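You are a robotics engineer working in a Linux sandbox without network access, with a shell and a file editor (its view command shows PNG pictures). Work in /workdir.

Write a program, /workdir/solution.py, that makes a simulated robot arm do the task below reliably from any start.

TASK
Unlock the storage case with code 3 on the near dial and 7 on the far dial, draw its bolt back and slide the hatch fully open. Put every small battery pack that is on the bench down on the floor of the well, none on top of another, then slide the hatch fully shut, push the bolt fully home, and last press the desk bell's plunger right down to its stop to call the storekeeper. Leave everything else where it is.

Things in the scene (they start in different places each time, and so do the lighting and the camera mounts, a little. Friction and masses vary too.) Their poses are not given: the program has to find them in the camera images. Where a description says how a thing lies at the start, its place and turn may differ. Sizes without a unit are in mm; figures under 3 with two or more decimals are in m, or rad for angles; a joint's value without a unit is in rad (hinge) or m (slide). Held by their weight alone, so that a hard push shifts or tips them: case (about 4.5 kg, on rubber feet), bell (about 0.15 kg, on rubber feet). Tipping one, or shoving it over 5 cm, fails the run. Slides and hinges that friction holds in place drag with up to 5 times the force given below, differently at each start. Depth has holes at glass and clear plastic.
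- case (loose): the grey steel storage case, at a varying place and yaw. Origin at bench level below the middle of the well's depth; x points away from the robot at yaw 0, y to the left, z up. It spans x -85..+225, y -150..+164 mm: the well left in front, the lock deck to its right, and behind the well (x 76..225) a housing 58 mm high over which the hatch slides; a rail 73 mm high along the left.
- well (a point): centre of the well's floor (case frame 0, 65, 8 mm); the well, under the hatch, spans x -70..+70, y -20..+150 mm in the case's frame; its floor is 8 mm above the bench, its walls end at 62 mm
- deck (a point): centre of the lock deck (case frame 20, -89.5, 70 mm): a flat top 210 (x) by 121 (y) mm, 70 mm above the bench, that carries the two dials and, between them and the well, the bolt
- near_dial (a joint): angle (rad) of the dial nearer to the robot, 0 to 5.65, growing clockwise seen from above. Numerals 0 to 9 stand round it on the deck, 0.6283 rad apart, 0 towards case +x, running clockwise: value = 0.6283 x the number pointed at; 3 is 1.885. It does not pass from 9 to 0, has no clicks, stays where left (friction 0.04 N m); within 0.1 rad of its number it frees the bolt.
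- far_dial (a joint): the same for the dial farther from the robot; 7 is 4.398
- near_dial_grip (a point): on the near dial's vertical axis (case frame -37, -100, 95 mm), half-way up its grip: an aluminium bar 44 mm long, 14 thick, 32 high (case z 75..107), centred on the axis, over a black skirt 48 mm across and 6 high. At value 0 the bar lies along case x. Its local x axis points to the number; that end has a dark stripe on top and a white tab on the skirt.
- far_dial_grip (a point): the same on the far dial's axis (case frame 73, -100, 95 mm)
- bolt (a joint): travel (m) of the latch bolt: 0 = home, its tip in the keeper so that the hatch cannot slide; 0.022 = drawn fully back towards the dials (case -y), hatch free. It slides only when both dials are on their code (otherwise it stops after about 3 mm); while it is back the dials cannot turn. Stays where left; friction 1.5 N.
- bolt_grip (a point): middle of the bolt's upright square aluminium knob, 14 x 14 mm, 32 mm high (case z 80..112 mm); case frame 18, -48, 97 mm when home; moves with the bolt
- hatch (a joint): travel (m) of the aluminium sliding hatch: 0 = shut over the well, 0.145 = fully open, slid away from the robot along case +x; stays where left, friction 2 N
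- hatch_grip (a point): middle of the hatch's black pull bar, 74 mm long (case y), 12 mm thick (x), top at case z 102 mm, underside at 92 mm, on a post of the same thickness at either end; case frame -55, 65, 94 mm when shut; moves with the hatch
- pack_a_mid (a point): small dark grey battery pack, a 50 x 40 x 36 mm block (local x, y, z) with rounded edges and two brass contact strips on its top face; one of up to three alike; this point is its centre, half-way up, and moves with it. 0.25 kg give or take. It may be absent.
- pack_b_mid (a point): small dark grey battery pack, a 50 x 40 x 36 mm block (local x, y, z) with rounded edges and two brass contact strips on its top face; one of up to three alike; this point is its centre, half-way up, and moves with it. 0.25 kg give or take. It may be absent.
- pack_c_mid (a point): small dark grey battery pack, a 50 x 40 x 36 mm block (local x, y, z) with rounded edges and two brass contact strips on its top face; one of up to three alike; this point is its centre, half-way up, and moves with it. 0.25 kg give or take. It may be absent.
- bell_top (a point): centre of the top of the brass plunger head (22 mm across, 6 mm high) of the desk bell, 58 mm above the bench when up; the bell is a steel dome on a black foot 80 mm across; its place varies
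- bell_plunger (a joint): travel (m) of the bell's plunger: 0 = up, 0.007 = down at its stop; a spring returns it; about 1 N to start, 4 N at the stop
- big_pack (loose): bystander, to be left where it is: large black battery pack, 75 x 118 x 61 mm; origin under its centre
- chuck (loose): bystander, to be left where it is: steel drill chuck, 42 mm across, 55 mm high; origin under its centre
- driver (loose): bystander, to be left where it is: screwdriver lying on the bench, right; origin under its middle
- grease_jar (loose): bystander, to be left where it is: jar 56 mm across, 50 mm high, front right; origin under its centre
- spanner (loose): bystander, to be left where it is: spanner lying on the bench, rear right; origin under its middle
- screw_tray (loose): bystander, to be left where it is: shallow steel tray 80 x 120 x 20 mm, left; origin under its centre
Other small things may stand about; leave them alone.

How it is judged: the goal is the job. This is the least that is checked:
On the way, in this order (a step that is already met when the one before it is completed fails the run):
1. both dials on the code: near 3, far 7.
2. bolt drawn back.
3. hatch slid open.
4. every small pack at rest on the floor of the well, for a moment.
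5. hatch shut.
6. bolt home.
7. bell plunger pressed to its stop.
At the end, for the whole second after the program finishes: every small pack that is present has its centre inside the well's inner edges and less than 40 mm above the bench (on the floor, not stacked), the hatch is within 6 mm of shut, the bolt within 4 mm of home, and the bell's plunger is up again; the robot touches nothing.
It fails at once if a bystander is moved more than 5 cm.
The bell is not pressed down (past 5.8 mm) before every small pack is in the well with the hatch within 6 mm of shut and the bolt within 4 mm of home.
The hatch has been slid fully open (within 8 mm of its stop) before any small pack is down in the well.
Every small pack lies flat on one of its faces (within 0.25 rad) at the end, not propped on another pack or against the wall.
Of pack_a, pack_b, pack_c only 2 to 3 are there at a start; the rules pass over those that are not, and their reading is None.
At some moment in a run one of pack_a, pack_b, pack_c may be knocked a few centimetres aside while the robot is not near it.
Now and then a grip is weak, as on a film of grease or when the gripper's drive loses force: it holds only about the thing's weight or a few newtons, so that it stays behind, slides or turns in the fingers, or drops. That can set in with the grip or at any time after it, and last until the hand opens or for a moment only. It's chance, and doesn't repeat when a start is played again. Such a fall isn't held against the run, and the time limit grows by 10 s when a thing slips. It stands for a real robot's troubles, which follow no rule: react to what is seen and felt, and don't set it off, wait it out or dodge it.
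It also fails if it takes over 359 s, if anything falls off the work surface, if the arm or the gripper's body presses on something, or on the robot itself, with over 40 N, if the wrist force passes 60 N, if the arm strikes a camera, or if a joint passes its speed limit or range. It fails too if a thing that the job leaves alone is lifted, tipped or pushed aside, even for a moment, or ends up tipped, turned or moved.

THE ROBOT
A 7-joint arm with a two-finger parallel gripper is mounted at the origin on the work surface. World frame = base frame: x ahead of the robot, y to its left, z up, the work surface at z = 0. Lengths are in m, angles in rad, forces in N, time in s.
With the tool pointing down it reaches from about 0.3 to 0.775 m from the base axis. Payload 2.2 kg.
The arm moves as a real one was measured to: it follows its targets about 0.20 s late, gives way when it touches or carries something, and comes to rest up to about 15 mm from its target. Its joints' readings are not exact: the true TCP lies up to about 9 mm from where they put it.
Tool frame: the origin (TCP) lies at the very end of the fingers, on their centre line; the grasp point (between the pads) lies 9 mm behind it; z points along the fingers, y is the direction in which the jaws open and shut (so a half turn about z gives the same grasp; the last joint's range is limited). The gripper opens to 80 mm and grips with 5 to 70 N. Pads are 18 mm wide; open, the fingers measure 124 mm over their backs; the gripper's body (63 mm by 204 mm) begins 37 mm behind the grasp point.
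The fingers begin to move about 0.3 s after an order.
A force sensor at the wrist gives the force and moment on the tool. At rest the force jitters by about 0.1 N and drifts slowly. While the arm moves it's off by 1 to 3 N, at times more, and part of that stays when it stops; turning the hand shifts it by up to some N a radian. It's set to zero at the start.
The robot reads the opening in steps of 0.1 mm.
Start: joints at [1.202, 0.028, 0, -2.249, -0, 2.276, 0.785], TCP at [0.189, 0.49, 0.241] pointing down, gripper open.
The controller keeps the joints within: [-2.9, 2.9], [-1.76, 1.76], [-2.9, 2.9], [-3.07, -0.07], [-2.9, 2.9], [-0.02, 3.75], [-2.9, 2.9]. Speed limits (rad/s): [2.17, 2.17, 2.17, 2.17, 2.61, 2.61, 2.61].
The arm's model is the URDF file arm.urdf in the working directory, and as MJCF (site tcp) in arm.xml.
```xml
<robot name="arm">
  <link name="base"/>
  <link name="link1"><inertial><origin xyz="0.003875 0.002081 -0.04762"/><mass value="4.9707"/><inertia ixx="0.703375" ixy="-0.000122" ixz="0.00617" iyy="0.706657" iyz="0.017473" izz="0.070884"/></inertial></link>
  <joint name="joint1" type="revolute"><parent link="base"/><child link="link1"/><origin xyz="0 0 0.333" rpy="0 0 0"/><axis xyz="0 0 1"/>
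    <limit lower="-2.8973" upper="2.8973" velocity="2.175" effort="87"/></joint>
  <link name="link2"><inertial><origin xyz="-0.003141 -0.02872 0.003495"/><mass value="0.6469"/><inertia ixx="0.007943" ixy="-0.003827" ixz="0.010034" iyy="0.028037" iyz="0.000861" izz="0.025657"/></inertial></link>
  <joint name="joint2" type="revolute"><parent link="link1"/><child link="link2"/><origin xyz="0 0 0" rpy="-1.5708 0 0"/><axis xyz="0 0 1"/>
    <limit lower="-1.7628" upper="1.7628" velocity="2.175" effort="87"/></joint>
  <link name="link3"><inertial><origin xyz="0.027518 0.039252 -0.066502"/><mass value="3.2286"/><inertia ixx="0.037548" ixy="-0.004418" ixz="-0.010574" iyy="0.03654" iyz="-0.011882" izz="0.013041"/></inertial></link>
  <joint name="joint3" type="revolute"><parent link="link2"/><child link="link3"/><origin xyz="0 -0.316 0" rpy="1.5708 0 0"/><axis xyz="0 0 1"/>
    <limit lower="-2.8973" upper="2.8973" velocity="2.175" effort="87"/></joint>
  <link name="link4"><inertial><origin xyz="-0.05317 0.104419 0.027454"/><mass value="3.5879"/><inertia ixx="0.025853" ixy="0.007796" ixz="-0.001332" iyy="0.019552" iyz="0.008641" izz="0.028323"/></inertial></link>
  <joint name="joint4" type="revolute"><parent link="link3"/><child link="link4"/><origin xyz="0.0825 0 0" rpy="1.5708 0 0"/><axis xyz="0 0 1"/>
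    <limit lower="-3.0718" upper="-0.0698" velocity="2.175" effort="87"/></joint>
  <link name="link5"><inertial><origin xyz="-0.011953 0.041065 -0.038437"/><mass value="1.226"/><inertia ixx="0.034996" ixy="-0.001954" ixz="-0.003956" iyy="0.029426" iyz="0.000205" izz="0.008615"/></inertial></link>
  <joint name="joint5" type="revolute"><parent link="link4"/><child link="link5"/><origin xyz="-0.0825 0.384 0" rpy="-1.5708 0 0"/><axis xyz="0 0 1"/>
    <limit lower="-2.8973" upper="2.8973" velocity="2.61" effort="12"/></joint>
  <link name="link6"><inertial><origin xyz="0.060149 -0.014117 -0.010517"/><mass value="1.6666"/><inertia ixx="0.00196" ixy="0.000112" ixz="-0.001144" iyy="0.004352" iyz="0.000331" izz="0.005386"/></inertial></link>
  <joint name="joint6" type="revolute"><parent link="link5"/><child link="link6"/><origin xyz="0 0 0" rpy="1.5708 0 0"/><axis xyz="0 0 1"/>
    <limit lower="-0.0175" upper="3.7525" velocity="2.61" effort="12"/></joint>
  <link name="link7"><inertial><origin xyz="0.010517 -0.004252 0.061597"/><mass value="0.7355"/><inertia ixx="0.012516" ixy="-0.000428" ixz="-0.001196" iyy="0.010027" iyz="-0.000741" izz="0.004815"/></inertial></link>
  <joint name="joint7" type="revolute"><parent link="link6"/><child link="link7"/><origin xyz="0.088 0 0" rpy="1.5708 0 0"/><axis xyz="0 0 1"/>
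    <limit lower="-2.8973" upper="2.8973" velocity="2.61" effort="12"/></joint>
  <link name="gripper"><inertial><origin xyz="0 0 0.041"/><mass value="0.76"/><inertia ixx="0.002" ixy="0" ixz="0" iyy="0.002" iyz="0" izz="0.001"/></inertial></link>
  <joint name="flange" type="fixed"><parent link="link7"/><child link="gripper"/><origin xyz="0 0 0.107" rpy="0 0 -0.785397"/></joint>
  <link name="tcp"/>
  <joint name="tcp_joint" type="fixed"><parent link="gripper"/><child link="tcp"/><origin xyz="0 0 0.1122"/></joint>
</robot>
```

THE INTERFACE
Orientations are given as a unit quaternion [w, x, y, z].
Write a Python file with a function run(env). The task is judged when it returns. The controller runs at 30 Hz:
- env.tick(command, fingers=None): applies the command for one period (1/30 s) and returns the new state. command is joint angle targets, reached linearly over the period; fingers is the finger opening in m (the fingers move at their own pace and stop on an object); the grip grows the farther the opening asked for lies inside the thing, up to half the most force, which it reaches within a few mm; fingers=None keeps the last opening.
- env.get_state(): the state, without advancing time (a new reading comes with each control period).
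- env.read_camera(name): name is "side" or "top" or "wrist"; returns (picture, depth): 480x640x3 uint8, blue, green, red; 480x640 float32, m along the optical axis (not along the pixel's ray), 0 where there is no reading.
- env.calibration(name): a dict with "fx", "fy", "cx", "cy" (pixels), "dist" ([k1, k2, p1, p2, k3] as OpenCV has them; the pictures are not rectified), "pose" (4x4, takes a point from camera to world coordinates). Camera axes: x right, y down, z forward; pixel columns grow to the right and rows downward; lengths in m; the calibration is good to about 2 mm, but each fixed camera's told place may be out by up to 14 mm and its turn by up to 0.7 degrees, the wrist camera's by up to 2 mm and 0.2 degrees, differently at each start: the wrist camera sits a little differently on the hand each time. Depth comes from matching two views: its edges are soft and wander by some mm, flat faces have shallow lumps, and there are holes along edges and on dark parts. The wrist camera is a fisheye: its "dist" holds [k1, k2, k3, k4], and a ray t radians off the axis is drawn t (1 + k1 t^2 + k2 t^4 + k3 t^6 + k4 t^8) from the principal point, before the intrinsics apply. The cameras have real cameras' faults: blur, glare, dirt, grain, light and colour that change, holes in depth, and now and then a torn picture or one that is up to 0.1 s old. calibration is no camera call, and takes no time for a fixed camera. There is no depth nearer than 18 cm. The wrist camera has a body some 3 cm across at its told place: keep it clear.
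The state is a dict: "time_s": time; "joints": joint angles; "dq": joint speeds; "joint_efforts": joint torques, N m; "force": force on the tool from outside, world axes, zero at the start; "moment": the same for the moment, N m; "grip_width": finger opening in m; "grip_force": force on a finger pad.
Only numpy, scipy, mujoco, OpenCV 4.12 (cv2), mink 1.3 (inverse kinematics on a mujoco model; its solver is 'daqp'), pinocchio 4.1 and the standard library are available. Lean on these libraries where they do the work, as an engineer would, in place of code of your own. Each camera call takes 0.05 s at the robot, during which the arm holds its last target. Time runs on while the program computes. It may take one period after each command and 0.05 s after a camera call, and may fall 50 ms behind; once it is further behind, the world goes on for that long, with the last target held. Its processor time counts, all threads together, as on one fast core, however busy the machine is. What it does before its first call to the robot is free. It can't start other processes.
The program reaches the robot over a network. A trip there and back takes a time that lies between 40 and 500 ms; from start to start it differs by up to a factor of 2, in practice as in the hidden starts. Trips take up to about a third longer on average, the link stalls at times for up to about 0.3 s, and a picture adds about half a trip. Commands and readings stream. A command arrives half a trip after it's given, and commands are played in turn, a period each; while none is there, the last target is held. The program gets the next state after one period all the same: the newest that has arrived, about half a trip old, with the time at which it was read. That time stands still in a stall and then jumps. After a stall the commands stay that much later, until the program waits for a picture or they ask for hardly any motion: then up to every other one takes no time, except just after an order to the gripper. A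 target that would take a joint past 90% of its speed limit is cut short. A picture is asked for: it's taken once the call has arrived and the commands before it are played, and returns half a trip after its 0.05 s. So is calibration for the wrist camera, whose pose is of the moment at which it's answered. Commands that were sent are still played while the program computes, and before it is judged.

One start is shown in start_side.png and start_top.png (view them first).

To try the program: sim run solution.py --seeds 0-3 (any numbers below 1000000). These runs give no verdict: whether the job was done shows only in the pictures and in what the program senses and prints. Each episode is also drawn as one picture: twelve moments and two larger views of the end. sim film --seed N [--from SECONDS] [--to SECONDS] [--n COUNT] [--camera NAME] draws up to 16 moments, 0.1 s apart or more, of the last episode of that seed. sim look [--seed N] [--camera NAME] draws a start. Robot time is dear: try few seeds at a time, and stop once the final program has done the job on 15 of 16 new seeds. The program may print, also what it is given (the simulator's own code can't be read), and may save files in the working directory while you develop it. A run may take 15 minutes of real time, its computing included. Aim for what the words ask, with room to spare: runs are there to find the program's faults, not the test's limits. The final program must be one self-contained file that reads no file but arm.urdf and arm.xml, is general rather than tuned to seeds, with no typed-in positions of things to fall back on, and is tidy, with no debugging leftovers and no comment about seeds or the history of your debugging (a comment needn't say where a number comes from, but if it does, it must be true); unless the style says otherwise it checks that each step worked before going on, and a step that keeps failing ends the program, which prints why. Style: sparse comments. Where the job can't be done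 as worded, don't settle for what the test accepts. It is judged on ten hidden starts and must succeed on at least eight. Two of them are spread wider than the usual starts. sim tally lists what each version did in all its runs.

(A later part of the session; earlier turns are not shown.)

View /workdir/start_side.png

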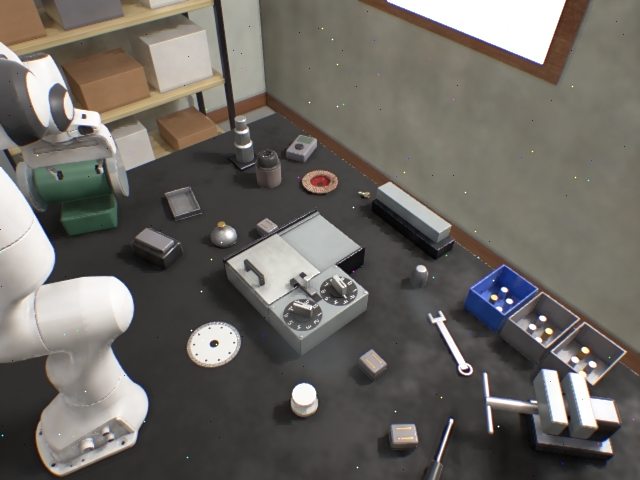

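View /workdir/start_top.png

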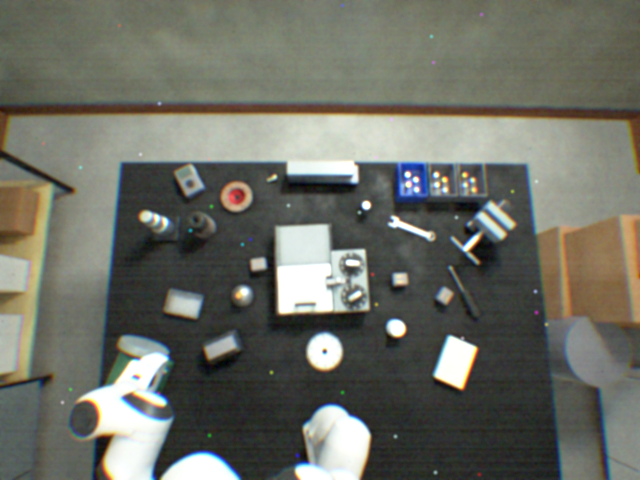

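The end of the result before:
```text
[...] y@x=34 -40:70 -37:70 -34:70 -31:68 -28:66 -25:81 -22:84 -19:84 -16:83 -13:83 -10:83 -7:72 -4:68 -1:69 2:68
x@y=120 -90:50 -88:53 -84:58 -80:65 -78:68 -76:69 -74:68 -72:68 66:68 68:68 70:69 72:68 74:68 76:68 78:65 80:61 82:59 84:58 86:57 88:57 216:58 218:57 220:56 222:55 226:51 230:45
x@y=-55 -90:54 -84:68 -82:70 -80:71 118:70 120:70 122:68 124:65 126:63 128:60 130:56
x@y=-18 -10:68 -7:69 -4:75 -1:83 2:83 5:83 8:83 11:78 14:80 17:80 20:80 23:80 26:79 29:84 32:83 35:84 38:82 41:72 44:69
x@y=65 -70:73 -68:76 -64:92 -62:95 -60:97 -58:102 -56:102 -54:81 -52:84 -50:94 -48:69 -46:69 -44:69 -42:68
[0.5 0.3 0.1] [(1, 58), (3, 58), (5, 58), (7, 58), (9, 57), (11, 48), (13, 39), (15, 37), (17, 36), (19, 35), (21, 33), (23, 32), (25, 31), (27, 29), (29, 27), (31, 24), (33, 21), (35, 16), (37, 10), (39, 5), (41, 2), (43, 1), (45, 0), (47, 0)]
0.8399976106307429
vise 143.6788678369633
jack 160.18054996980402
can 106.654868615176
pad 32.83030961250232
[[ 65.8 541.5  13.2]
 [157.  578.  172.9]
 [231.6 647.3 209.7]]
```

```bash
cd /workdir; cat > solution.py <<'E'
"""Unlock the storage case, stow the small battery packs, lock up and ring the bell."""
from dataclasses import dataclass
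from itertools import product

import cv2
import mink
import mujoco
import numpy as np
from scipy import ndimage
from scipy.optimize import least_squares
from scipy.spatial.transform import Rotation

MM = 0.001
PERIOD = 1 / 30

JOINT_STIFFNESS = np.diag([40.0, 30, 50, 25, 35, 25, 10])
FLANGE_STIFFNESS = np.diag([400.0, 400, 400, 15, 15, 15])
JOINT_FRICTION = np.array([0.75, 0.95, 0.65, 0.8, 0.17, 0.6, 0.38])
JOINT_BIAS = np.array([0, -1.0, 0, 0.05, 0, -0.07, 0])
WRIST_RANGE = 2.75
REACH = (0.27, 0.80)

DIALS = {"near": ((-37 * MM, -100 * MM), 3 * 0.6283), "far": ((73 * MM, -100 * MM), 7 * 0.6283)}
DIAL_TOP = 107 * MM
BOLT_TRAVEL = 22 * MM
HATCH_TRAVEL = 145 * MM
WELL_FLOOR = 8 * MM
WELL_CENTRE = np.array([0, 65]) * MM
WELL_HALF = np.array([70, 85]) * MM
SLOTS = np.array([[-33, 34], [-33, 99], [32, 90]]) * MM

PACK_EDGES = np.array([50, 40, 36]) * MM
PACK_WEIGHT = 2.5
BELL_TOP = 58 * MM
BELL_TRAVEL = 7 * MM
BELL_PROFILE = np.array([[0, 9, 13, 21, 29, 33, 37, 42], [58, 58, 39, 33, 27, 21, 10, 0]]) * MM

CELL = 4 * MM
MAP_ORIGIN = np.array([-0.1, -0.86])
MAP_SHAPE = (280, 430)


class StepFailed(Exception):
    pass


def rot(angle):
    c, s = np.cos(angle), np.sin(angle)
    return np.array([[c, -s], [s, c]])


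def wrap(angle, period=2 * np.pi):
    return (angle + period / 2) % period - period / 2


def bearing(xy):
    return np.arctan2(xy[1], xy[0])


def norm(v):
    return np.linalg.norm(v, axis=-1)


def yaw_limits(xy):
    return bearing(xy) + np.pi / 4 + np.array([-WRIST_RANGE, WRIST_RANGE])


def grasp_yaws(xy, yaw):
    """The reachable hand yaws that differ from `yaw` by half turns."""
    low, high = yaw_limits(xy)
    return [a for a in yaw + np.pi * np.arange(-4, 5) if low <= a <= high]


class Arm:
    """Tool-down motion. A pose is (x, y, z, yaw) of the TCP."""

    def __init__(self, env):
        self.env = env
        self.model = mujoco.MjModel.from_xml_path("arm.xml")
        self.data = mujoco.MjData(self.model)
        self.config = mink.Configuration(self.model)
        self.tool_task = mink.FrameTask("tcp", "site", position_cost=1, orientation_cost=0.5)
        self.elbow_task = mink.PostureTask(self.model, cost=[0, 0, 0.3, 0, 0, 0, 0])
        self.elbow_task.set_target(np.zeros(7))
        self.state = env.get_state()
        self.config.update(self.state["joints"])
        self.aim = self.pose()
        self.trim, self.heading, self.drive = np.zeros((3, 7))
        self.push = np.zeros(3)
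        self.opening = 0.08
        self.trip = 0.3

    def tool(self, joints=None):
        self.data.qpos[:] = self.state["joints"] if joints is None else joints
        mujoco.mj_kinematics(self.model, self.data)
        frame = np.eye(4)
        frame[:3, :3] = self.data.site_xmat[0].reshape(3, 3)
        frame[:3, 3] = self.data.site_xpos[0]
        return frame

    def pose(self):
        frame, q = self.tool(), self.state["joints"]
        rough = q[0] + np.pi / 4 - q[6]
        return np.r_[frame[:3, 3], rough + wrap(bearing(frame[:2, 0]) - rough)]

    def tick(self):
        """Command the aim, offset so that the soft servo overcomes its friction and exerts `push`."""
        before = self.config.q
        down = mink.SO3.from_rpy_radians(np.pi, 0, self.aim[3])
        self.tool_task.set_target(mink.SE3.from_rotation_and_translation(down, self.aim[:3]))
        for _ in range(2):
            speed = mink.solve_ik(self.config, [self.tool_task, self.elbow_task], 1.0, "daqp", damping=1e-6)
            self.config.integrate_inplace(speed, 1.0)
        q = self.config.q
        self.heading = np.clip(self.heading + (q - before) / 0.001, -1, 1)
        self.drive += np.clip(self.heading - self.drive, -0.35, 0.35)

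        self.tool(q)
        mujoco.mj_comPos(self.model, self.data)
        flange, tip = np.zeros((6, 7)), np.zeros((3, 7))
        mujoco.mj_jacBody(self.model, self.data, flange[:3], flange[3:], self.model.body("gripper").id)
        mujoco.mj_jacSite(self.model, self.data, tip, None, 0)
        torque = JOINT_FRICTION * self.drive + JOINT_BIAS + tip.T @ self.push
        offset = np.linalg.solve(JOINT_STIFFNESS + flange.T @ FLANGE_STIFFNESS @ flange, torque)
        lead = (q - before) * 0.1 / PERIOD
        self.state = self.env.tick(q + self.trim + offset + lead, self.opening)

    def wait(self, seconds):
        until = self.state["time_s"] + seconds
        while self.state["time_s"] < until:
            self.tick()

    def rest(self):
        self.wait(self.trip + 0.15)
        still = 0
        for _ in range(45):
            still = still + 1 if np.abs(self.state["dq"]).max() < 0.012 else 0
            if still == 3:
                break
            self.tick()

    def move(self, goal, speed=0.25, turn_speed=1.1, stop=None):
        """Move in a straight line at the given mean speeds; False if `stop()` cut it short."""
        start, shift = self.aim.copy(), goal - self.aim
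        length, turn = norm(shift[:3]), abs(shift[3] - wrap(bearing(goal) - bearing(self.aim)))
        seconds = max(length / speed, turn / turn_speed, 2.2 * np.sqrt(length), 0.9 * np.sqrt(turn))
        for u in np.linspace(0, 1, int(seconds / PERIOD) + 2)[1:]:
            self.aim = start + shift * u * u * (3 - 2 * u)
            if norm(shift[:2]) > 0.04:
                self.trim *= 0.9
            self.tick()
            if stop and stop():
                return False
        return True

    def move_z(self, z, **options):
        return self.move(np.r_[self.aim[:2], z, self.aim[3]], **options)

    def settle(self):
        self.rest()
        for _ in range(3):
            error = self.config.q - self.state["joints"]
            if norm((self.pose() - self.aim)[:3]) < 1.3 * MM and np.abs(error).max() < 0.008:
                return
            off = np.abs(error) > 0.0008
            short = off & (error * self.heading > 0.8 * np.abs(error))
            self.trim[short] += np.clip(error[short], -0.015, 0.015)
            self.heading[off] = np.sign(error[off])
            self.wait(0.15)
            self.rest()

    def descend(self, z, speed=0.06):
        """Lower the hand; False if it met something on the way."""
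        free = self.state["force"][2]

        def blocked():
            return self.state["force"][2] - free > 8

        if not self.move_z(z, speed=speed, stop=blocked):
            self.move_z(self.pose()[2])
            self.rest()
            return False
        self.rest()
        return not blocked()

    def fingers(self, opening):
        self.opening = opening
        self.wait(self.trip + 0.45)
        for _ in range(20):
            width = self.state["grip_width"]
            self.wait(0.12)
            if abs(self.state["grip_width"] - width) < 0.25 * MM:
                break
        return self.state["grip_width"]

    def exert(self, force):
        for push in np.linspace(self.push, force, 12):
            self.push = push
            self.tick()

    def shove(self, shift, force, speed):
        """Move by `shift`, then lean on the stop with about `force`. Returns travel and force felt."""
        direction = shift / norm(shift)
        start, free = self.pose(), self.state["force"].copy()

        def felt():
            return (free - self.state["force"]) @ direction

        self.move(self.aim + np.r_[shift, 0], speed, stop=lambda: felt() > force + 5)
        self.rest()
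        for _ in range(3):
            lean = min(self.push @ direction + force - felt(), force + 1)
            if lean < self.push @ direction + 1:
                break
            self.exert(lean * direction)
            self.rest()
        return (self.pose() - start)[:3] @ direction, felt()

    def relax(self):
        """Take the load off, so that the hand does not spring away on letting go."""
        here = self.pose()
        self.exert(np.zeros(3))
        self.move(here)
        self.heading[:] = 0


class Camera:
    def __init__(self, calibration):
        c = calibration
        self.matrix = np.array([[c["fx"], 0, c["cx"]], [0, c["fy"], c["cy"]], [0, 0, 1]])
        self.dist = np.asarray(c["dist"], float)
        self.pose = np.asarray(c["pose"])
        lens = cv2.fisheye if len(self.dist) == 4 else cv2
        pixels = np.dstack(np.meshgrid(np.arange(640.0), np.arange(480.0))).reshape(-1, 1, 2)
        rays = lens.undistortPoints(pixels, self.matrix, self.dist).reshape(480, 640, 2)
        self.usable = norm(rays) < 1.7
        self.rays = np.dstack([rays * self.usable[..., None], np.ones((480, 640))])
        self.stretch = norm(self.rays)


class View:
    """One picture with its points; heights count from the bench plane fitted to it."""

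    def __init__(self, camera, pose, picture, depth):
        self.camera, self.pose = camera, pose
        self.grey = cv2.cvtColor(picture, cv2.COLOR_BGR2GRAY).astype(np.float32)
        holes = cv2.morphologyEx(np.uint8(depth <= 0), cv2.MORPH_OPEN, np.ones((9, 9)))
        valid = (depth > 0) & camera.usable & (cv2.dilate(holes, np.ones((7, 7))) == 0)
        xyz = (camera.rays * depth[..., None]) @ pose[:3, :3].T + pose[:3, 3]
        sample = xyz[valid][::13]
        basis = np.c_[sample[:, :2], np.ones(len(sample))]
        self.plane = np.zeros(3)
        for band in (0.025, 0.01, 0.005, 0.003):
            near = np.abs(sample[:, 2] - basis @ self.plane) < band
            self.plane = np.linalg.lstsq(basis[near], sample[near, 2], rcond=None)[0]
        xyz[..., 2] -= self.bench(xyz[..., :2])
        self.height = np.where(valid, xyz[..., 2], np.nan)

        # Soft depth edges hang in mid-air: drop points where the range jumps.
        distance, block = np.float32(depth * camera.stretch), np.ones((3, 3))
        jump = cv2.dilate(distance, block) - cv2.erode(np.where(depth > 0, distance, np.float32(9)), block)
        self.points = xyz[valid & (jump < 5 * distance / camera.matrix[0, 0] + 2 * MM)]

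    def bench(self, xy):
        return xy @ self.plane[:2] + self.plane[2]

    def near(self, xy, radius):
        return self.points[norm(self.points[:, :2] - xy) < radius]

    def sample(self, image, xy, z):
        """Values of a wrist image along the lines of sight through `xy` at height `z`."""
        flat = xy.reshape(-1, 2)
        local = (np.c_[flat, z + self.bench(flat)] - self.pose[:3, 3]) @ self.pose[:3, :3]
        rays = (local[:, :2] / local[:, 2:])[:, None]
        pixels = cv2.fisheye.distortPoints(rays, self.camera.matrix, self.camera.dist)[:, 0]
        return ndimage.map_coordinates(image, pixels.T[::-1], order=1, cval=np.nan).reshape(xy.shape[:-1])


def map_cells(xy):
    return tuple(np.clip(np.rint((xy - MAP_ORIGIN) / CELL).astype(int), 0, np.array(MAP_SHAPE) - 1).T)


def map_places():
    return MAP_ORIGIN + np.dstack(np.indices(MAP_SHAPE)) * CELL


def height_map(points):
    heights = np.zeros(MAP_SHAPE)
    np.maximum.at(heights, map_cells(points[:, :2]), points[:, 2])
    return heights


def clusters(points, least):
    cells = map_cells(points[:, :2])
    mask = np.zeros(MAP_SHAPE, bool)
    mask[cells] = True
    labels = ndimage.label(mask, np.ones((3, 3)))[0][cells]
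    return [points[labels == k] for k in np.flatnonzero(np.bincount(labels) >= least)]


class Case:
    # Outline pieces in mm: start, end, outward normal, height of the edge.
    OUTLINE = [((-85, -140), (-85, -40), (-1, 0), 70), ((125, -140), (125, -50), (1, 0), 70),
               ((-75, -150), (115, -150), (0, -1), 70), ((-70, 164), (170, 164), (0, 1), 73)]

    def __init__(self, heights):
        """Place the case roughly by matching its footprint to a height map."""
        self.bolt = self.hatch = self.bench = 0.0
        raised = cv2.morphologyEx(np.float32((heights > 0.045) & (heights < 0.125)), cv2.MORPH_CLOSE, np.ones((3, 3)))
        around = (np.dstack(np.indices((151, 151))) - 75) * CELL
        self.origin, matches = np.zeros(2), []
        for self.yaw in np.arange(-1.0, 1.0, 0.04):
            inside = self.covers(around)
            kernel = np.float32(2 * inside - self.covers(around, 0.02)) / np.float32(inside.sum())
            _, score, _, (column, row) = cv2.minMaxLoc(cv2.filter2D(raised, -1, kernel))
            matches.append((score, self.yaw, row, column))
        score, self.yaw, *cell = max(matches)
        if score < 0.6:
            raise StepFailed("the case is not in sight")
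        self.origin = MAP_ORIGIN + CELL * np.array(cell)

    def world(self, xy):
        return np.asarray(xy) @ rot(self.yaw).T + self.origin

    def local(self, xy):
        return (xy - self.origin) @ rot(self.yaw)

    def covers(self, xy, margin=0.0):
        x, y = np.moveaxis(self.local(xy), -1, 0)
        return ((x > -0.085 - margin) & (x < 0.225 + margin) & (y > -0.150 - margin) & (y < 0.164 + margin)
                & ((x < 0.125 + margin) | (y > -0.037 - margin)))

    def in_well(self, xy):
        return (np.abs(self.local(xy) - WELL_CENTRE) < WELL_HALF).all(axis=-1)

    def heights(self, xy):
        """Height of the unlocked case over the given places."""
        h, b = self.hatch / MM, self.bolt / MM
        boxes = [(-70, 70, -20, 150, 8), (-85, -70, -29, 150, 62), (70, 76, -29, 150, 62), (-85, 76, -29, -20, 62),
                 (-85, 225, 150, 164, 73), (76, 225, -29, 150, 58), (76, 225, -37, -29, 73), (-85, 125, -150, -29, 70),
                 (-51, -23, -123, -77, 107), (59, 87, -123, -77, 107),
                 (10, 26, -76 - b, -9 - b, 80), (11, 25, -55 - b, -41 - b, 112),
                 (h - 78, h + 78, -27, 156, 69), (h - 61, h - 49, 28, 102, 102), (h - 4, h + 40, -26, -8, 84)]
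        x, y = np.moveaxis(self.local(xy), -1, 0) / MM
        return MM * np.max([top * ((x >= x0) & (x <= x1) & (y >= y0) & (y <= y1)) for x0, x1, y0, y1, top in boxes], 0)

    def refine(self, view):
        """Fit the pose to the outline in a view from above the case; False if it does not fit."""
        across = np.arange(-18, 18, 0.5) * MM
        seen, normals, offsets = [], [], []
        for start, end, normal, top in self.OUTLINE:
            scans = self.world(np.linspace(start, end, 50)[:, None] * MM + across[:, None] * normal)
            for scan, profile in zip(scans, view.sample(view.height, scans, top * MM)):
                on, off = np.flatnonzero(profile > top * MM / 2), np.flatnonzero(profile < top * MM / 2)
                if len(on) and len(off) and 0 < off[0] - on[-1] < 16:
                    seen.append((scan[on[-1]] + scan[off[0]]) / 2)
                    normals.append(normal)
                    offsets.append(np.dot(start, normal) * MM)
        if len(seen) < 70 or len(set(normals)) < 3:
            return False

        def misfit(p):
            return (((np.array(seen) - p[:2]) @ rot(p[2]) * normals).sum(1) - offsets - p[3]) / MM

        fit = least_squares(misfit, np.r_[self.origin, self.yaw, 0], loss="soft_l1", x_scale=0.01)
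        if np.median(np.abs(fit.fun)) > 2 or abs(fit.x[3]) > 4 * MM:
            return False
        self.origin, self.yaw = fit.x[:2], fit.x[2]
        self.bench = view.bench(view.pose[:2, 3])
        return True

    def read_dial(self, view, centre):
        """The dial's value, or None if bar or stripe are unclear."""
        centre = self.world(centre)
        points = view.near(centre, 0.03)
        top = points[np.abs(points[:, 2] - DIAL_TOP) < 5 * MM, :2]
        if len(top) > 200:
            centre = centre + np.clip(top.mean(0) - centre, -1.5 * MM, 1.5 * MM)
        along, across = np.arange(-19, 19.1, 1) * MM, np.arange(-10, 10.1, 0.5) * MM
        patch = np.dstack(np.meshgrid(along, across, indexing="ij"))
        angles = np.arange(0, np.pi, 0.01)
        patches = np.array([patch @ rot(a).T for a in angles]) + centre
        on_bar = np.clip((view.sample(view.height, patches[:, :, 8:-8], DIAL_TOP) - 0.092) / 0.015, -1, 1)
        cover = np.nan_to_num(on_bar, nan=0.3).mean((1, 2))
        grey = view.sample(view.grey, patches, DIAL_TOP)
        sharpness = ndimage.gaussian_filter1d((np.diff(grey.mean(1)) ** 2).sum(1), 2, mode="wrap")
        best = np.argmax(sharpness * (cover > cover.max() - 0.1))
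        dips = []
        for half in (grey[best, -15:-1].mean(0), grey[best, 1:15].mean(0)):
            dips.append((1 - (half + 5) / (ndimage.grey_closing(half, 11) + 5))[14:-14].max())
        if cover[best] < 0.3 or abs(dips[0] - dips[1]) < 0.1:
            return None
        pointer = angles[best] + (np.pi if dips[1] > dips[0] else 0)
        return (self.yaw - pointer + 0.31) % (2 * np.pi) - 0.31

    def read_dials(self, view):
        values = {name: self.read_dial(view, centre) for name, (centre, _) in DIALS.items()}
        return None if None in values.values() else values

    def read_bolt(self, view):
        (x, y), z = self.local(view.points[:, :2]).T / MM, view.points[:, 2] / MM
        knob = (np.abs(x - 18) < 10) & (np.abs(y + 59) < 25) & (np.abs(z - 112) < 4)
        return None if knob.sum() < 25 else (-48 - np.percentile(y[knob], [5, 95]).mean()) * MM

    def read_hatch(self, view):
        """Travel from the pull bar, or else from the keeper that rides on the hatch."""
        (x, y), z = self.local(view.points[:, :2]).T / MM, view.points[:, 2] / MM
        for home, middle, half, top in ((-55, 65, 32, 102), (18, -17, 6, 84)):
            part = (np.abs(x - home - 72) < 100) & (np.abs(y - middle) < half) & (np.abs(z - top) < 3)
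            if part.sum() > 50:
                return (np.percentile(x[part], [15, 85]).mean() - home) * MM
        return None


@dataclass
class Pack:
    xy: np.ndarray
    top: float
    yaw: float
    size: np.ndarray  # along yaw, across it, and down from the upper face
    normal: np.ndarray

    @property
    def flat(self):
        return self.normal[2] > np.cos(0.17)


def match_rectangle(xy, sides):
    """Best fit of a pack face to points in its plane: score (1 is perfect), centre, angle."""
    step = 1.5 * MM
    corner = xy.min(0) - 0.012
    cells = np.rint((xy - corner) / step).astype(int)
    mask = np.zeros(cells.max(0) + 9, np.float32)
    mask[tuple(cells.T)] = 1
    mask = cv2.morphologyEx(mask, cv2.MORPH_CLOSE, np.ones((5, 5)))
    around = (np.dstack(np.indices((51, 51))) - 25) * step
    angles, scores, centres = np.linspace(0, np.pi, 72, endpoint=False), [], []
    for angle in angles:
        outside = (np.abs(around @ rot(angle)) - (sides / 2 - 1.5 * MM)).max(-1)
        inside = np.clip(0.5 - outside / step, 0, 1)
        kernel = (2 * inside - np.clip(3.2 - outside / step, 0, 1)) / inside.sum()
        response = cv2.filter2D(mask, -1, kernel, borderType=cv2.BORDER_CONSTANT)
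        scores.append(response.max())
        centres.append(np.argwhere(response > response.max() - 0.02).mean(0))
    best = np.argmax(ndimage.gaussian_filter1d(scores, 1.5, mode="wrap"))
    return scores[best], corner + centres[best] * step, angles[best]


def packs_in_plane(points, normal, depths):
    """Packs whose upper faces lie among these coplanar points; `depths` index the edges that may point down."""
    axes = Rotation.align_vectors([normal], [[0, 0, 1]])[0].as_matrix()
    local, packs = points @ axes, []
    while len(local) > 60 and len(packs) < 3:
        fits = [(*match_rectangle(local[:, :2], np.delete(PACK_EDGES, k)), k) for k in depths]
        score, centre, angle, k = max(fits, key=lambda fit: fit[0])
        if score < 0.68:
            break
        size = np.r_[np.delete(PACK_EDGES, k), PACK_EDGES[k]]
        face = (np.abs((local[:, :2] - centre) @ rot(angle)) < size[:2] / 2 + MM).all(1)
        middle = axes @ np.r_[centre, np.median(local[face, 2])]
        yaw = bearing(axes[:, :2] @ rot(angle)[:, 0])
        packs.append(Pack((middle - normal * 0.012)[:2], middle[2], yaw, size, normal))
        local = local[~face]
    return packs


def upright_packs(view, case):
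    """Packs standing face up on the bench."""
    points = view.points[np.abs(view.points[:, 2] - PACK_EDGES[2]) < 4.5 * MM]
    points = points[~case.covers(points[:, :2], 5 * MM) & (norm(points[:, :2]) < REACH[1] + 0.03)]
    packs = []
    for group in clusters(points, 60):
        extent = sorted(cv2.minAreaRect(np.float32(group[:, :2]))[1])
        if extent[0] > 0.028 and extent[1] < 0.125 and np.prod(extent) < 0.008:
            packs += packs_in_plane(group, np.array([0, 0, 1.0]), [2])
    return [p for p in packs
            if abs(p.top - PACK_EDGES[2]) < 3 * MM and (view.near(p.xy, 0.018)[:, 2] > p.top + 0.01).sum() < 5]


def upward_plane(points):
    """Normal and members of the best supported plane that faces upwards, by RANSAC."""
    a, b, c = points[np.random.default_rng(0).integers(len(points), size=(3, 150))]
    normals = np.cross(b - a, c - a)
    normals /= norm(normals)[:, None] + 1e-12
    members = np.abs(points @ normals.T - (a * normals).sum(1)) < 1.5 * MM
    best = points[members[:, np.argmax(members.sum(0) * (np.abs(normals[:, 2]) > 0.65))]]
    normal = np.linalg.eigh(np.cov(best.T))[1][:, 0]
    return normal * np.sign(normal[2]), np.abs((points - best.mean(0)) @ normal) < 3 * MM


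def stray_packs(view, scenery, known):
    """Packs in any attitude among the points that the scenery and the known packs leave unexplained."""
    points = view.points[norm(view.points[:, :2] - view.pose[:2, 3]) < view.pose[2, 3]]
    points = points[points[:, 2] > ndimage.maximum_filter(scenery, 3)[map_cells(points[:, :2])] + 0.012]
    for pack in known:
        points = points[~on_pack(points, pack)]
    packs = []
    for group in clusters(points, 150):
        for _ in range(3):
            if len(group) < 150 or np.ptp(group, axis=0).max() > 0.2:
                break
            normal, members = upward_plane(group)
            face, group = group[members], group[~members]
            misfit = np.abs(PACK_EDGES - np.median(face[:, 2] - scenery[map_cells(face[:, :2])]))
            resting = normal[2] > 0.99 and misfit.min() < 3 * MM
            if normal[2] > 0.65:
                packs += packs_in_plane(face, normal, [misfit.argmin()] if resting else range(3))
    return [p for i, p in enumerate(packs) if all(norm(p.xy - other.xy) > 0.028 for other in packs[:i])]


def on_pack(points, pack):
    margin = 7 * MM + pack.size[2] * norm(pack.normal[:2]) / 2
    return (np.abs((points[:, :2] - pack.xy) @ rot(pack.yaw)) < pack.size[:2] / 2 + margin).all(1)


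def find_bells(view, case):
    """(misfit in mm, place) of each thing shaped like the bell."""
    points = view.points[(view.points[:, 2] > 0.024) & (view.points[:, 2] < 0.064)]
    points = points[~case.covers(points[:, :2], 0.01) & (norm(points[:, :2]) < REACH[1] + 0.03)]
    bells = []
    for group in clusters(points[points[:, 2] > 0.052], 8) + clusters(points, 80):
        guess = group[:, :2].mean(0)
        body = view.near(guess, 0.036)
        if np.ptp(group, axis=0).max() > 0.09 or len(body) < 150:
            continue

        def misfit(xy):
            return (body[:, 2] - np.interp(norm(body[:, :2] - xy), *BELL_PROFILE)) / MM

        fit = least_squares(misfit, guess, loss="soft_l1", x_scale=0.01)
        error = np.minimum(np.abs(fit.fun), 10).mean()
        if error < 2.8 and norm(fit.x - guess) < 0.015:
            bells.append((error, fit.x))
    return bells


def hand_parts(opening):
    """Boxes around the hand: centre x, y, half sizes x, y, and underside above the TCP."""
    jaw = opening / MM / 2
    fingers = [(0, side * (jaw + half), 10, half, z) for side in (-1, 1) for half, z in ((7.5, 0), (11, 20))]
    return np.array(fingers + [(0, 0, 32, 102, 46), (55, 10, 35, 22, 70), (0, 0, 70, 70, 115)]) * MM


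def clearance(obstacles, pose, parts):
    """Least gap between the parts at `pose` and the obstacles; height gaps, being surer, count threefold."""
    local = (obstacles[:, :2] - pose[:2]) @ rot(pose[3])
    gap = 1.0
    for x, y, half_x, half_y, under in parts:
        beside = np.maximum(np.abs(local[:, 0] - x) - half_x, np.abs(local[:, 1] - y) - half_y)
        gap = np.maximum(beside, 3 * (pose[2] + under - obstacles[:, 2])).min(initial=gap)
    return gap


@dataclass
class Grasp:
    pose: np.ndarray
    opening: float
    gap: float
    width: float  # of the pack between the jaws
    length: float  # of the pack along the hand's x
    shift: float  # of the TCP from the pack's centre along the hand's x
    hold: float  # height of the TCP over the pack's underside


def plan_grasp(pack, obstacles):
    options = []
    for quarter, skew, shift, bite, spare in product((0, 1), (0, -0.15, 0.15, -0.3, 0.3, -0.45, 0.45),
                                                     (0, -0.008, 0.008), (0.0135, 0.009), (0.024, 0.012)):
        length, width = pack.size[[quarter, 1 - quarter]]
        square = pack.yaw + quarter * np.pi / 2
        slope = abs(rot(square)[:, 1] @ pack.normal[:2])
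        opening = min(0.08, width / np.cos(skew) + 0.02 * abs(np.tan(skew)) + spare)
        xy = pack.xy + rot(square)[:, 0] * shift
        for yaw in grasp_yaws(xy, square + skew):
            pose = np.r_[xy, pack.top - bite, yaw]
            gap = clearance(obstacles, pose, hand_parts(opening))
            cost = (1.5 * quarter + 14 * abs(skew) + 250 * abs(shift) + 5 * (bite < 0.01) + 3 * (spare < 0.02)
                    + 30 * slope + 0.2 * abs(yaw - bearing(xy)))
            grasp = Grasp(pose, opening, gap, width, length, shift, pack.size[2] - bite)
            options.append((min(gap / MM, 11) + 2 * min(gap / MM, 5) - cost, grasp))
    return max(options, key=lambda option: option[0])[1]


def plan_place(case, grasp, obstacles):
    """Hand pose that sets the held pack down in the well, near a slot so as to leave room for the rest."""
    parts = np.vstack([hand_parts(grasp.width + 4 * MM),
                       (-grasp.shift, 0, grasp.length / 2, grasp.width / 2, 0.01 - grasp.hold)])
    # A pack held by its long side needs the slot with the most room for the fingers.
    slots = SLOTS[::-1] if grasp.width > 0.045 else SLOTS
    options = []
    for (rank, slot), dx, dy in product(enumerate(slots), (0, -4, 4, -8, 8), (0, -4, 4, -8, 8, -16, 16, -32, -48)):
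        for yaw in grasp_yaws(case.world(slot), case.yaw):
            xy = case.world(slot + np.array([dx, dy]) * MM) + rot(yaw)[:, 0] * grasp.shift
            pose = np.r_[xy, WELL_FLOOR + grasp.hold, yaw]
            gap = clearance(obstacles, pose, parts) / MM
            options.append((min(gap, 8) - rank - 0.2 * np.hypot(dx, dy) - 0.1 * abs(yaw - case.yaw), pose))
    return max(options, key=lambda option: option[0])[1]


class Job:
    def __init__(self, env):
        self.env = env
        self.arm = arm = Arm(env)
        asked = env.get_state()["time_s"]
        calibration = env.calibration("wrist")
        arm.tick()
        arm.trip = np.clip(arm.state["time_s"] - asked, 0.25, 0.55)
        self.camera = Camera(calibration)
        self.mount = np.linalg.inv(arm.tool()) @ self.camera.pose
        self.case = self.bell = None
        self.bystanders = np.zeros(MAP_SHAPE)
        self.loose = []
        self.tip_offset = 0.0

    def say(self, text):
        print(f"{self.arm.state['time_s']:6.1f} s  {text}")

    def scenery(self):
        """Height map of everything but the packs."""
        return np.maximum(self.bystanders, self.case.heights(map_places())) if self.case else self.bystanders

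    def obstacles(self, view, xy, pack=None):
        points = view.near(xy, 0.17)
        scenery = self.scenery()
        points = points[points[:, 2] > ndimage.maximum_filter(scenery, 5)[map_cells(points[:, :2])] + 6 * MM]
        if pack:
            points = points[~on_pack(points, pack)]
        heights, places = np.maximum(scenery, height_map(points)), map_places()
        keep = (heights > 0.01) & (norm(places - xy) < 0.17)
        return np.c_[places[keep], heights[keep]]

    def travel(self, goal, hanging=0.0, **options):
        """Go to `goal` over whatever lies between, with `hanging` more room under the fingers."""
        arm = self.arm
        way = map_cells(np.linspace(arm.aim[:2], goal[:2], 60))
        scenery = self.scenery()
        under_fingers = ndimage.maximum_filter(scenery, 31)[way].max() + hanging
        under_body = ndimage.maximum_filter(scenery, 61)[way].max() - 0.04
        safe = max(under_fingers, under_body, 0.06 + hanging) + 0.018
        if arm.aim[2] < safe and not arm.move_z(safe, **options):
            return False
        return arm.move(np.r_[goal[:2], max(goal[2], safe), goal[3]], **options) and arm.move(goal, **options)

    def look(self, xy, z, yaw, attempt=0):
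        """Take a picture from above `xy`; later attempts stand a little aside."""
        if attempt:
            xy = xy + rot(2.4 * attempt)[:, 0] * 0.025
        tcp = xy - rot(yaw) @ (self.mount[:2, 3] * [1, -1])
        tcp *= np.clip(norm(tcp), 0.33, 0.70) / norm(tcp)
        self.travel(np.r_[tcp, z, yaw])
        self.arm.rest()
        picture, depth = self.env.read_camera("wrist")
        self.arm.tick()
        return View(self.camera, self.arm.tool() @ self.mount, picture, depth)

    def sweep(self, attempt=0):
        """Pictures that cover the arm's reach."""
        stations = [(0.47, 0.40), (0.42, 0.14), (0.50, -0.14), (0.42, -0.40)]
        if self.arm.aim[1] < 0:
            stations.reverse()
        return [self.look(np.array(xy), 0.28, 0.0, attempt) for xy in stations]

    def note_packs(self, packs):
        """Bring the list of loose packs up to date with those seen in one picture."""
        older = self.loose
        for pack in packs:
            distances = [norm(pack.xy - other.xy) for other in older]
            if distances and min(distances) < 0.055:
                del older[np.argmin(distances)]
        self.loose = older + [pack for pack in packs if not self.is_stowed(pack)]

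    def is_stowed(self, pack):
        return self.case.in_well(pack.xy) and pack.flat and pack.top < 0.062

    def find_packs(self, view):
        packs = upright_packs(view, self.case)
        packs += stray_packs(view, self.scenery(), packs)
        self.note_packs(packs)
        return packs

    def survey(self):
        top = Camera(self.env.calibration("top"))
        overview = View(top, top.pose, *self.env.read_camera("top")).points
        views = []
        for attempt in range(3):
            views += self.sweep(attempt)
            heights = height_map(np.vstack([view.near(view.pose[:2, 3], 0.42) for view in views]))
            self.case = Case(heights)
            self.loose, bells = [], []
            for view in views:
                self.note_packs(upright_packs(view, self.case))
                bells += find_bells(view, self.case)
            if bells and len(self.loose) >= 2:
                break
        else:
            raise StepFailed(f"found {len(self.loose)} packs and {'the' if bells else 'no'} bell")
        self.bell = min(bells, key=lambda bell: bell[0])[1]
        # Tall things come too close to the wrist camera to have depth.
        heights = np.maximum(heights, height_map(overview[(overview[:, 2] > 0.1) & (overview[:, 2] < 0.22)]))
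        places = map_places()
        heights[self.case.covers(places, 0.018)] = 0
        for pack in self.loose:
            heights[(norm(places - pack.xy) < 0.045) & (heights < 0.044)] = 0
        self.bystanders = heights
        self.say(f"found the case, the bell and {len(self.loose)} packs")

    def inspect(self, read, what, over=(0.035, -0.07)):
        """Look at the case until its outline fits and `read(view)` gives a value."""
        for attempt in range(6):
            view = self.look(self.case.world(over), 0.235, self.case.yaw, attempt)
            if self.case.refine(view) and (value := read(view)) is not None:
                return value
        raise StepFailed(f"cannot make out {what}")

    def over_case(self, xy, z, yaw):
        return np.r_[self.case.world(xy), z + self.case.bench + self.tip_offset, yaw]

    def gauge_fingertips(self):
        """Touch the hatch to learn how felt heights differ from seen ones."""
        arm, spot = self.arm, (0.01, 0.085)

        def hatch_height(view):
            points = view.near(self.case.world(spot), 0.03)
            return np.median(points[:, 2]) if len(points) > 100 else None

        arm.opening = 0.0
        pose = self.over_case(spot, self.inspect(hatch_height, "the hatch", (0.03, 0.03)), self.case.yaw)
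        self.travel(pose + [0, 0, 0.012, 0])
        arm.rest()
        _, force = arm.shove(np.array([0, 0, -0.014]), 4, 0.02)
        offset = arm.pose()[2] - pose[2]
        arm.relax()
        if force > 2 and abs(offset) < 6 * MM:
            self.tip_offset = offset

    def take_hold(self, pose, thickness):
        """Grip a handle on the case; False, with the hand clear again, if that went wrong."""
        arm = self.arm
        arm.opening = thickness + 0.024
        self.travel(np.r_[pose[:2], 0.13, pose[3]])
        arm.settle()
        if arm.descend(pose[2]) and abs(arm.fingers(0.0) - thickness) < 5 * MM:
            return True
        self.let_go(thickness)
        return False

    def let_go(self, thickness):
        self.arm.relax()
        self.arm.fingers(thickness + 0.024)
        self.arm.move_z(0.135)

    def turn_dial(self, centre, value, wanted):
        """Turn towards `wanted`, as far as the wrist's range allows in one grip."""
        arm, xy = self.arm, self.case.world(centre)

        def end(yaw):
            return np.clip(yaw + value - wanted, *yaw_limits(xy))

        start = min(grasp_yaws(xy, self.case.yaw - value),
                    key=lambda yaw: 0.01 * (abs(yaw - arm.aim[3]) + abs(end(yaw))) - abs(end(yaw) - yaw))
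        if self.take_hold(self.over_case(centre, 0.088, start), 0.014):
            free = arm.state["moment"][2]
            arm.move(np.r_[arm.aim[:3], end(start)], turn_speed=0.8, stop=lambda: abs(arm.state["moment"][2] - free) > 1)
            arm.rest()
            arm.move(arm.aim + [0, 0, 0, np.clip(arm.aim[3] - arm.pose()[3], -0.03, 0.03)])
            arm.rest()
            self.let_go(0.014)

    def set_dials(self, tolerance):
        for _ in range(7):
            values = self.inspect(self.case.read_dials, "the dials")
            self.say("dials read " + ", ".join(f"{name} {value / 0.6283:.2f}" for name, value in values.items()))
            wrong = [name for name, (_, code) in DIALS.items() if abs(values[name] - code) > tolerance]
            if not wrong:
                return
            for name in wrong:
                centre, code = DIALS[name]
                self.turn_dial(centre, values[name], code)
        raise StepFailed("the dials will not go to the code")

    def slide_bolt(self, goal):
        case = self.case
        if self.take_hold(self.over_case((0.018, -0.048 - case.bolt), 0.093, case.yaw), 0.014):
            way = case.bolt - goal + (-MM if goal else MM)
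            self.arm.shove(np.r_[rot(case.yaw)[:, 1] * way, 0], 11, 0.025)
            self.let_go(0.014)
        case.bolt = np.clip(self.inspect(case.read_bolt, "the bolt"), 0, BOLT_TRAVEL)
        self.say(f"bolt at {case.bolt / MM:.1f} mm")
        return abs(case.bolt - goal) < 2.5 * MM

    def slide_hatch(self, goal):
        case, bar = self.case, (self.case.hatch - 0.055, 0.065)
        if self.take_hold(self.over_case(bar, 0.087, case.yaw + np.pi / 2), 0.012):
            way = goal - case.hatch + (MM if goal else -MM)
            self.arm.shove(np.r_[rot(case.yaw)[:, 0] * way, 0], 14, 0.05)
            self.let_go(0.012)
        case.hatch = np.clip(self.inspect(case.read_hatch, "the hatch", (0.03, 0.03)), 0, HATCH_TRAVEL)
        self.say(f"hatch at {case.hatch / MM:.1f} mm")
        return abs(case.hatch - goal) < 3.5 * MM

    def unlock(self):
        for attempt in range(4):
            if self.case.bolt < 6 * MM:
                self.set_dials(0.04 if attempt else 0.055)
            if self.slide_bolt(BOLT_TRAVEL):
                return
        raise StepFailed("the bolt will not draw back")

    def open_hatch(self):
        for attempt in range(4):
            if self.slide_hatch(HATCH_TRAVEL):
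                return
            if attempt and self.case.hatch < 0.01:
                self.slide_bolt(BOLT_TRAVEL)
        raise StepFailed("the hatch will not open fully")

    def lock_up(self):
        for _ in range(3):
            if not any(self.slide_hatch(0.0) for _ in range(4)):
                raise StepFailed("the hatch will not shut")
            if any(self.slide_bolt(0.0) for _ in range(2)):
                return
        raise StepFailed("the bolt will not go home")

    def find_again(self, lead):
        """Look closely where a pack was last seen. Takes it off the list; returns it, if there, and the view."""
        for attempt in range(3):
            view = self.look(lead.xy, lead.top + 0.14 + 0.03 * attempt, bearing(lead.xy), attempt)
            packs = [p for p in self.find_packs(view) if norm(p.xy - lead.xy) < 0.1 and not self.is_stowed(p)]
            if packs:
                break
        pack = min(packs, key=lambda p: norm(p.xy - lead.xy), default=None)
        self.loose = [p for p in self.loose if p is not pack and p is not lead]
        return pack, view

    def pick(self, grasp, bench):
        arm = self.arm
        pose = grasp.pose + [0, 0, bench + self.tip_offset, 0]
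        arm.opening = grasp.opening
        self.travel(pose + [0, 0, 0.06, 0])
        arm.settle()
        if arm.descend(pose[2]):
            arm.settle()
            if abs(arm.fingers(0.0) - grasp.width) < 0.012:
                arm.exert(np.array([0, 0, PACK_WEIGHT]))
                arm.move_z(pose[2] + 0.03, speed=0.04)
                arm.rest()
                if not self.hand_empty():
                    return True
        arm.exert(np.zeros(3))
        arm.fingers(grasp.opening)
        return False

    def hand_empty(self):
        return self.arm.state["grip_width"] < 0.03

    def place(self, grasp, pose):
        arm = self.arm
        pose = pose + [0, 0, self.case.bench + self.tip_offset, 0]
        if self.travel(pose + [0, 0, 0.075, 0], grasp.hold, speed=0.2, stop=self.hand_empty):
            arm.settle()
        if not self.hand_empty() and arm.descend(pose[2] + 5 * MM):
            arm.exert(np.zeros(3))
            arm.descend(pose[2] - MM)
        held = not self.hand_empty()
        arm.exert(np.zeros(3))
        if held:
            arm.fingers(arm.state["grip_width"] + 0.01)
        return held

    def stow(self, lead, well):
        pack, view = self.find_again(lead)
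        if pack is None:
            self.say("a pack is no longer where it was")
            return
        if not REACH[0] < norm(pack.xy) < REACH[1]:
            raise StepFailed("a pack lies out of reach")
        grasp = plan_grasp(pack, self.obstacles(view, pack.xy, pack))
        target = plan_place(self.case, grasp, self.obstacles(well, self.case.world(WELL_CENTRE), pack))
        if grasp.gap < 0 and not self.case.covers(pack.xy, 0.03):
            self.say("no room for the fingers round a pack")
        elif not self.pick(grasp, view.bench(pack.xy)):
            self.say("the pack did not come along")
        elif not self.place(grasp, target):
            self.say("the pack fell")
            pack.xy = self.arm.pose()[:2]
            pack.top = 0.09
        else:
            return
        self.loose.append(pack)

    def stow_packs(self):
        total = min(len(self.loose), 3)
        for attempt in range(12):
            well = self.inspect(lambda view: view, "the well", (0.005, 0.055 + 0.01 * (attempt % 3)))
            stowed = sum(self.is_stowed(pack) for pack in self.find_packs(well))
            self.say(f"{stowed} of {total} packs in the well")
            if stowed == 3 or (stowed >= total and not self.loose):
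                return
            if self.loose:
                self.stow(max(self.loose, key=lambda pack: self.case.covers(pack.xy)), well)
            else:
                for view in self.sweep(attempt):
                    self.find_packs(view)
        raise StepFailed("cannot get every pack into the well")

    def ring_bell(self):
        arm = self.arm
        arm.opening = 0.0
        for attempt in range(5):
            view = self.look(self.bell, 0.19, bearing(self.bell), attempt)
            bells = find_bells(view, self.case)
            if not bells:
                continue
            self.bell = xy = min(bells, key=lambda bell: bell[0])[1]
            obstacles = self.obstacles(view, xy)
            obstacles = obstacles[norm(obstacles[:, :2] - xy) > 0.04]
            poses = [np.r_[xy, BELL_TOP - BELL_TRAVEL, bearing(xy) + turn]
                     for turn in sorted(np.arange(-1.8, 3.2, 0.2), key=abs)]
            pose = max(poses, key=lambda p: min(clearance(obstacles, p, hand_parts(0)), 0.018))
            pose[2] += view.bench(xy) + self.tip_offset
            self.travel(pose + [0, 0, 0.02, 0])
            arm.settle()
            _, force = arm.shove(np.array([0, 0, -0.021]), 9, 0.02)
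            miss = arm.pose()[2] - pose[2]
            arm.relax()
            arm.move_z(0.17)
            arm.rest()
            self.say(f"bell pressed {(BELL_TRAVEL - miss) / MM:.1f} mm with {force:.1f} N")
            if force > 6 and abs(miss) < 3.5 * MM:
                return
        raise StepFailed("cannot press the bell to its stop")


def run(env):
    cv2.setNumThreads(1)
    job = Job(env)
    try:
        job.survey()
        job.gauge_fingertips()
        job.unlock()
        job.open_hatch()
        job.stow_packs()
        job.lock_up()
        job.ring_bell()
        job.say("done")
    except StepFailed as reason:
        job.say(f"giving up: {reason}")
E
cat > hooks.py <<'E'

import pickle,os,traceback
np.set_printoptions(precision=1,suppress=True,linewidth=170)
REC={'v':[],'t':[]}; J=[None]; LOG=[]
def L(*a): LOG.append('%6.1f '%(REC['t'][-1][0]['time_s'] if REC['t'] else 0)+' '.join(map(str,a)))
def hook(o,n,f):
    g=o[n] if isinstance(o,dict) else getattr(o,n)
    def w(*a,**k):
        r=g(*a,**k); f(r,*a); return r
    o.__setitem__(n,w) if isinstance(o,dict) else setattr(o,n,w)
hook(Job,'__init__',lambda r,s,e:(J.__setitem__(0,s),L('trip',s.arm.trip)))
hook(Job,'say',lambda r,s,t:L('##',t))
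hook(View,'__init__',lambda r,s,c,p,pic,d:(REC['v'].append((c.matrix,c.dist,p,pic,d.astype('f4'),None if not J[0].case else dict(J[0].case.__dict__))),L('view',len(REC['v'])-1)))
hook(Arm,'tick',lambda r,s:REC['t'].append((s.state,s.aim.copy(),s.pose(),s.opening)))
hook(Arm,'settle',lambda r,s:L('settle',(s.pose()-s.aim)*1e3))
hook(Arm,'descend',lambda r,s,*a:L('descend',r,(s.pose()-s.aim)*1e3,s.state['force']))
hook(Arm,'fingers',lambda r,s,o:L('fingers %.1f -> %.1f %.1fN'%(o*1e3,r*1e3,s.state['grip_force']),(s.pose()-s.aim)*1e3,s.state['force']))
hook(Arm,'shove',lambda r,s,sh,*a:L('shove %.1f got %.1f F %.1f'%(norm(sh)*1e3,r[0]*1e3,r[1]),(s.pose()-s.aim)*1e3,s.push))
hook(Case,'refine',lambda r,s,v:L('case',r,np.r_[s.origin,s.yaw,s.bench]*1e3))
hook(Job,'gauge_fingertips',lambda r,s:L('tip',s.tip_offset*1e3))
hook(Job,'note_packs',lambda r,s,ps:L('packs',[(np.r_[p.xy,p.top,p.yaw,p.size[2],np.arccos(p.normal[2])]*1e3).round().astype(int).tolist() for p in ps],[s.case.local(p.xy)*1e3 for p in ps if s.case.covers(p.xy)]))
hook(globals(),'plan_grasp',lambda r,p,o:L('grasp',r.pose*1e3,'skew %.2f'%wrap(r.pose[3]-p.yaw,np.pi/2),'open,gap,w,shift,hold',np.array([r.opening,r.gap,r.width,r.shift,r.hold])*1e3))
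hook(globals(),'plan_place',lambda r,c,*a:L('place',c.local(r[:2])*1e3,round(r[3]-c.yaw,2)))
hook(globals(),'find_bells',lambda r,*a:L('bells',[(round(float(e),1),x*1e3) for e,x in r]))
_run=run
def run(env):
    k=int(env.calibration('top')['pose'][0,3]*1e7); print('key',k)
    try: _run(env)
    except Exception: print(traceback.format_exc())
    finally:
        REC['by']=J[0].bystanders
        open('/workdir/r/%d.log'%k,'w').write('\n'.join(LOG)+'\n'); pickle.dump(REC,open('/workdir/r/%d.pkl'%k,'wb'))
E
cat > go.sh <<'E'
cd /workdir; mkdir -p r; cat solution.py hooks.py $2 > dev.py; sim run dev.py --seeds $1 > last.log 2>&1; cat last.log
python3 - <<'P'
import re,os
for s,k in re.findall(r'seed (\d+): .*?key (\d+)',open('last.log').read(),re.S):
    for e in('log','pkl'):
        if os.path.exists(f'r/{k}.{e}'): os.replace(f'r/{k}.{e}',f'r/s{s}.{e}')
P
E
cat > v.py <<'E'
from solution import *
import pickle,glob,time
np.set_printoptions(precision=3,suppress=True,linewidth=170)
cv2.setNumThreads(1)
for f in sorted(glob.glob('d/p_*')):
    o=pickle.load(open(f,'rb')); cam=Camera(o['w'][0][2]); t=time.process_time()
    V=[View(cam,v[2]['pose'],v[0],v[1]) for v in o['w']]; t1=time.process_time()
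    c=Case(height_map(np.vstack([V[i].points for i in (0,1,6)]))); t2=time.process_time(); print(f,c.origin,c.yaw)
    print(c.refine(V[1]),c.origin,c.yaw,c.read_dials(V[1]),c.read_bolt(V[1]),c.read_hatch(V[1])); t3=time.process_time()
    for i in (0,1,6,7): print(' ',i,[np.r_[p.xy,p.top,p.yaw] for p in upright_packs(V[i],c)],[(round(float(e),1),x) for e,x in find_bells(V[i],c)])
    print((t1-t)/8,t2-t1,t3-t2,(time.process_time()-t3)/4)
E
python3 v.py; df -h . | tail -1
```

```text
d/p_33560.pkl [ 0.584 -0.072] 0.16000000000000103
True [ 0.593 -0.073] 0.1517125484041464 {'near': np.float64(4.864897855583733), 'far': np.float64(3.4348978555837326)} -0.001436633761587828 0.0006243337775016826
  0 [array([0.351, 0.393, 0.036, 1.222]), array([0.539, 0.192, 0.036, 0.742])] []
  1 [array([0.532, 0.185, 0.036, 0.742])] []
  6 [] [(2.0, array([ 0.498, -0.456])), (1.9, array([ 0.498, -0.456]))]
  7 [] [(1.9, array([ 0.499, -0.455]))]
0.021585534374999993 0.324685095 0.7223623720000001 0.18670585574999998
d/p_34235.pkl [0.54  0.004] -0.15999999999999925
True [0.543 0.001] -0.13076780096475715 {'near': np.float64(3.8224175062148285), 'far': np.float64(2.010824852625036)} -0.0010181645019633123 0.0011304543775979567
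  0 [array([0.365, 0.312, 0.036, 2.094]), array([0.587, 0.303, 0.036, 1.571])] []
  1 [array([0.356, 0.304, 0.036, 2.094]), array([ 0.365, -0.236,  0.036,  2.531]), array([0.58 , 0.296, 0.036, 1.527])] []
  6 [array([ 0.356, -0.24 ,  0.036,  2.443])] [(1.9, array([ 0.543, -0.447])), (1.8, array([ 0.543, -0.447]))]
  7 [array([ 0.357, -0.24 ,  0.036,  2.487])] []
0.016789126124999998 0.30442938300000044 0.5694493289999998 0.21774032624999995
d/p_35404.pkl [ 0.484 -0.012] -0.11999999999999922
True [ 0.485 -0.013] -0.10951851227100472 {'near': np.float64(4.433666794908582), 'far': np.float64(1.942074141318788)} -0.0020362924818778153 0.0018194032684901629
  0 [array([0.472, 0.397, 0.036, 2.4  ])] [(1.1, array([0.422, 0.268])), (1.1, array([0.422, 0.268]))]
  1 [array([0.466, 0.388, 0.036, 2.574]), array([ 0.534, -0.24 ,  0.036,  2.182]), array([ 0.621, -0.301,  0.036,  0.262])] [(2.5, array([0.414, 0.267])), (2.2, array([0.414, 0.267]))]
  6 [array([ 0.523, -0.246,  0.036,  2.138]), array([ 0.611, -0.305,  0.036,  0.305])] []
  7 [array([ 0.523, -0.245,  0.036,  2.138])] []
0.01152526924999997 0.27387761499999996 0.5287731849999995 0.2591412350000002
d/p_35518.pkl [0.54  0.016] 0.120000000000001
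True [0.545 0.018] 0.09541625865900678 {'near': np.float64(4.658601565838594), 'far': np.float64(3.288601565838593)} -0.00047979525210101317 0.0009419878028640057
  0 [array([0.461, 0.259, 0.036, 1.178])] [(1.3, array([0.512, 0.399])), (1.3, array([0.512, 0.399]))]
  1 [array([0.455, 0.25 , 0.036, 1.222])] []
  6 [array([ 0.599, -0.385,  0.036,  1.702])] []
  7 [] []
0.01219601787500002 0.29815741500000037 0.56746608 0.16863739300000002
d/p_36300.pkl [ 0.48  -0.092] -0.15999999999999925
True [ 0.482 -0.095] -0.13253314775905067 {'near': np.float64(4.1506521594205354), 'far': np.float64(2.619059505830742)} -0.002283803386155455 0.0016141545073619242
  0 [array([0.517, 0.473, 0.036, 2.051])] [(1.0, array([0.522, 0.293])), (1.0, array([0.522, 0.293]))]
  1 [] [(2.4, array([0.514, 0.29 ])), (2.3, array([0.514, 0.29 ]))]
  6 [array([ 0.345, -0.298,  0.036,  2.138]), array([ 0.568, -0.413,  0.036,  2.88 ])] []
  7 [array([ 0.347, -0.298,  0.036,  2.138])] []
0.011757291624999944 0.28528848100000026 0.5341020409999988 0.22775986275000015
d/p_37153.pkl [0.524 0.02 ] 0.120000000000001
True [0.528 0.023] 0.10028554290560292 {'near': np.float64(3.4034708500851893), 'far': np.float64(1.2418781964953953)} -0.0011638859260578443 0.0017722052304815605
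  0 [array([0.431, 0.312, 0.036, 0.131])] [(1.6, array([0.582, 0.355])), (1.6, array([0.582, 0.355]))]
  1 [array([0.423, 0.303, 0.036, 0.175])] [(2.7, array([0.574, 0.352])), (2.4, array([0.574, 0.352]))]
  6 [array([ 0.413, -0.416,  0.036,  2.531])] []
  7 [array([ 0.413, -0.413,  0.036,  2.574])] []
0.011701155500000171 0.3005826539999994 0.5885551249999992 0.19710611425000035
/dev/vda        252G  2.7G   79G   4% /
```

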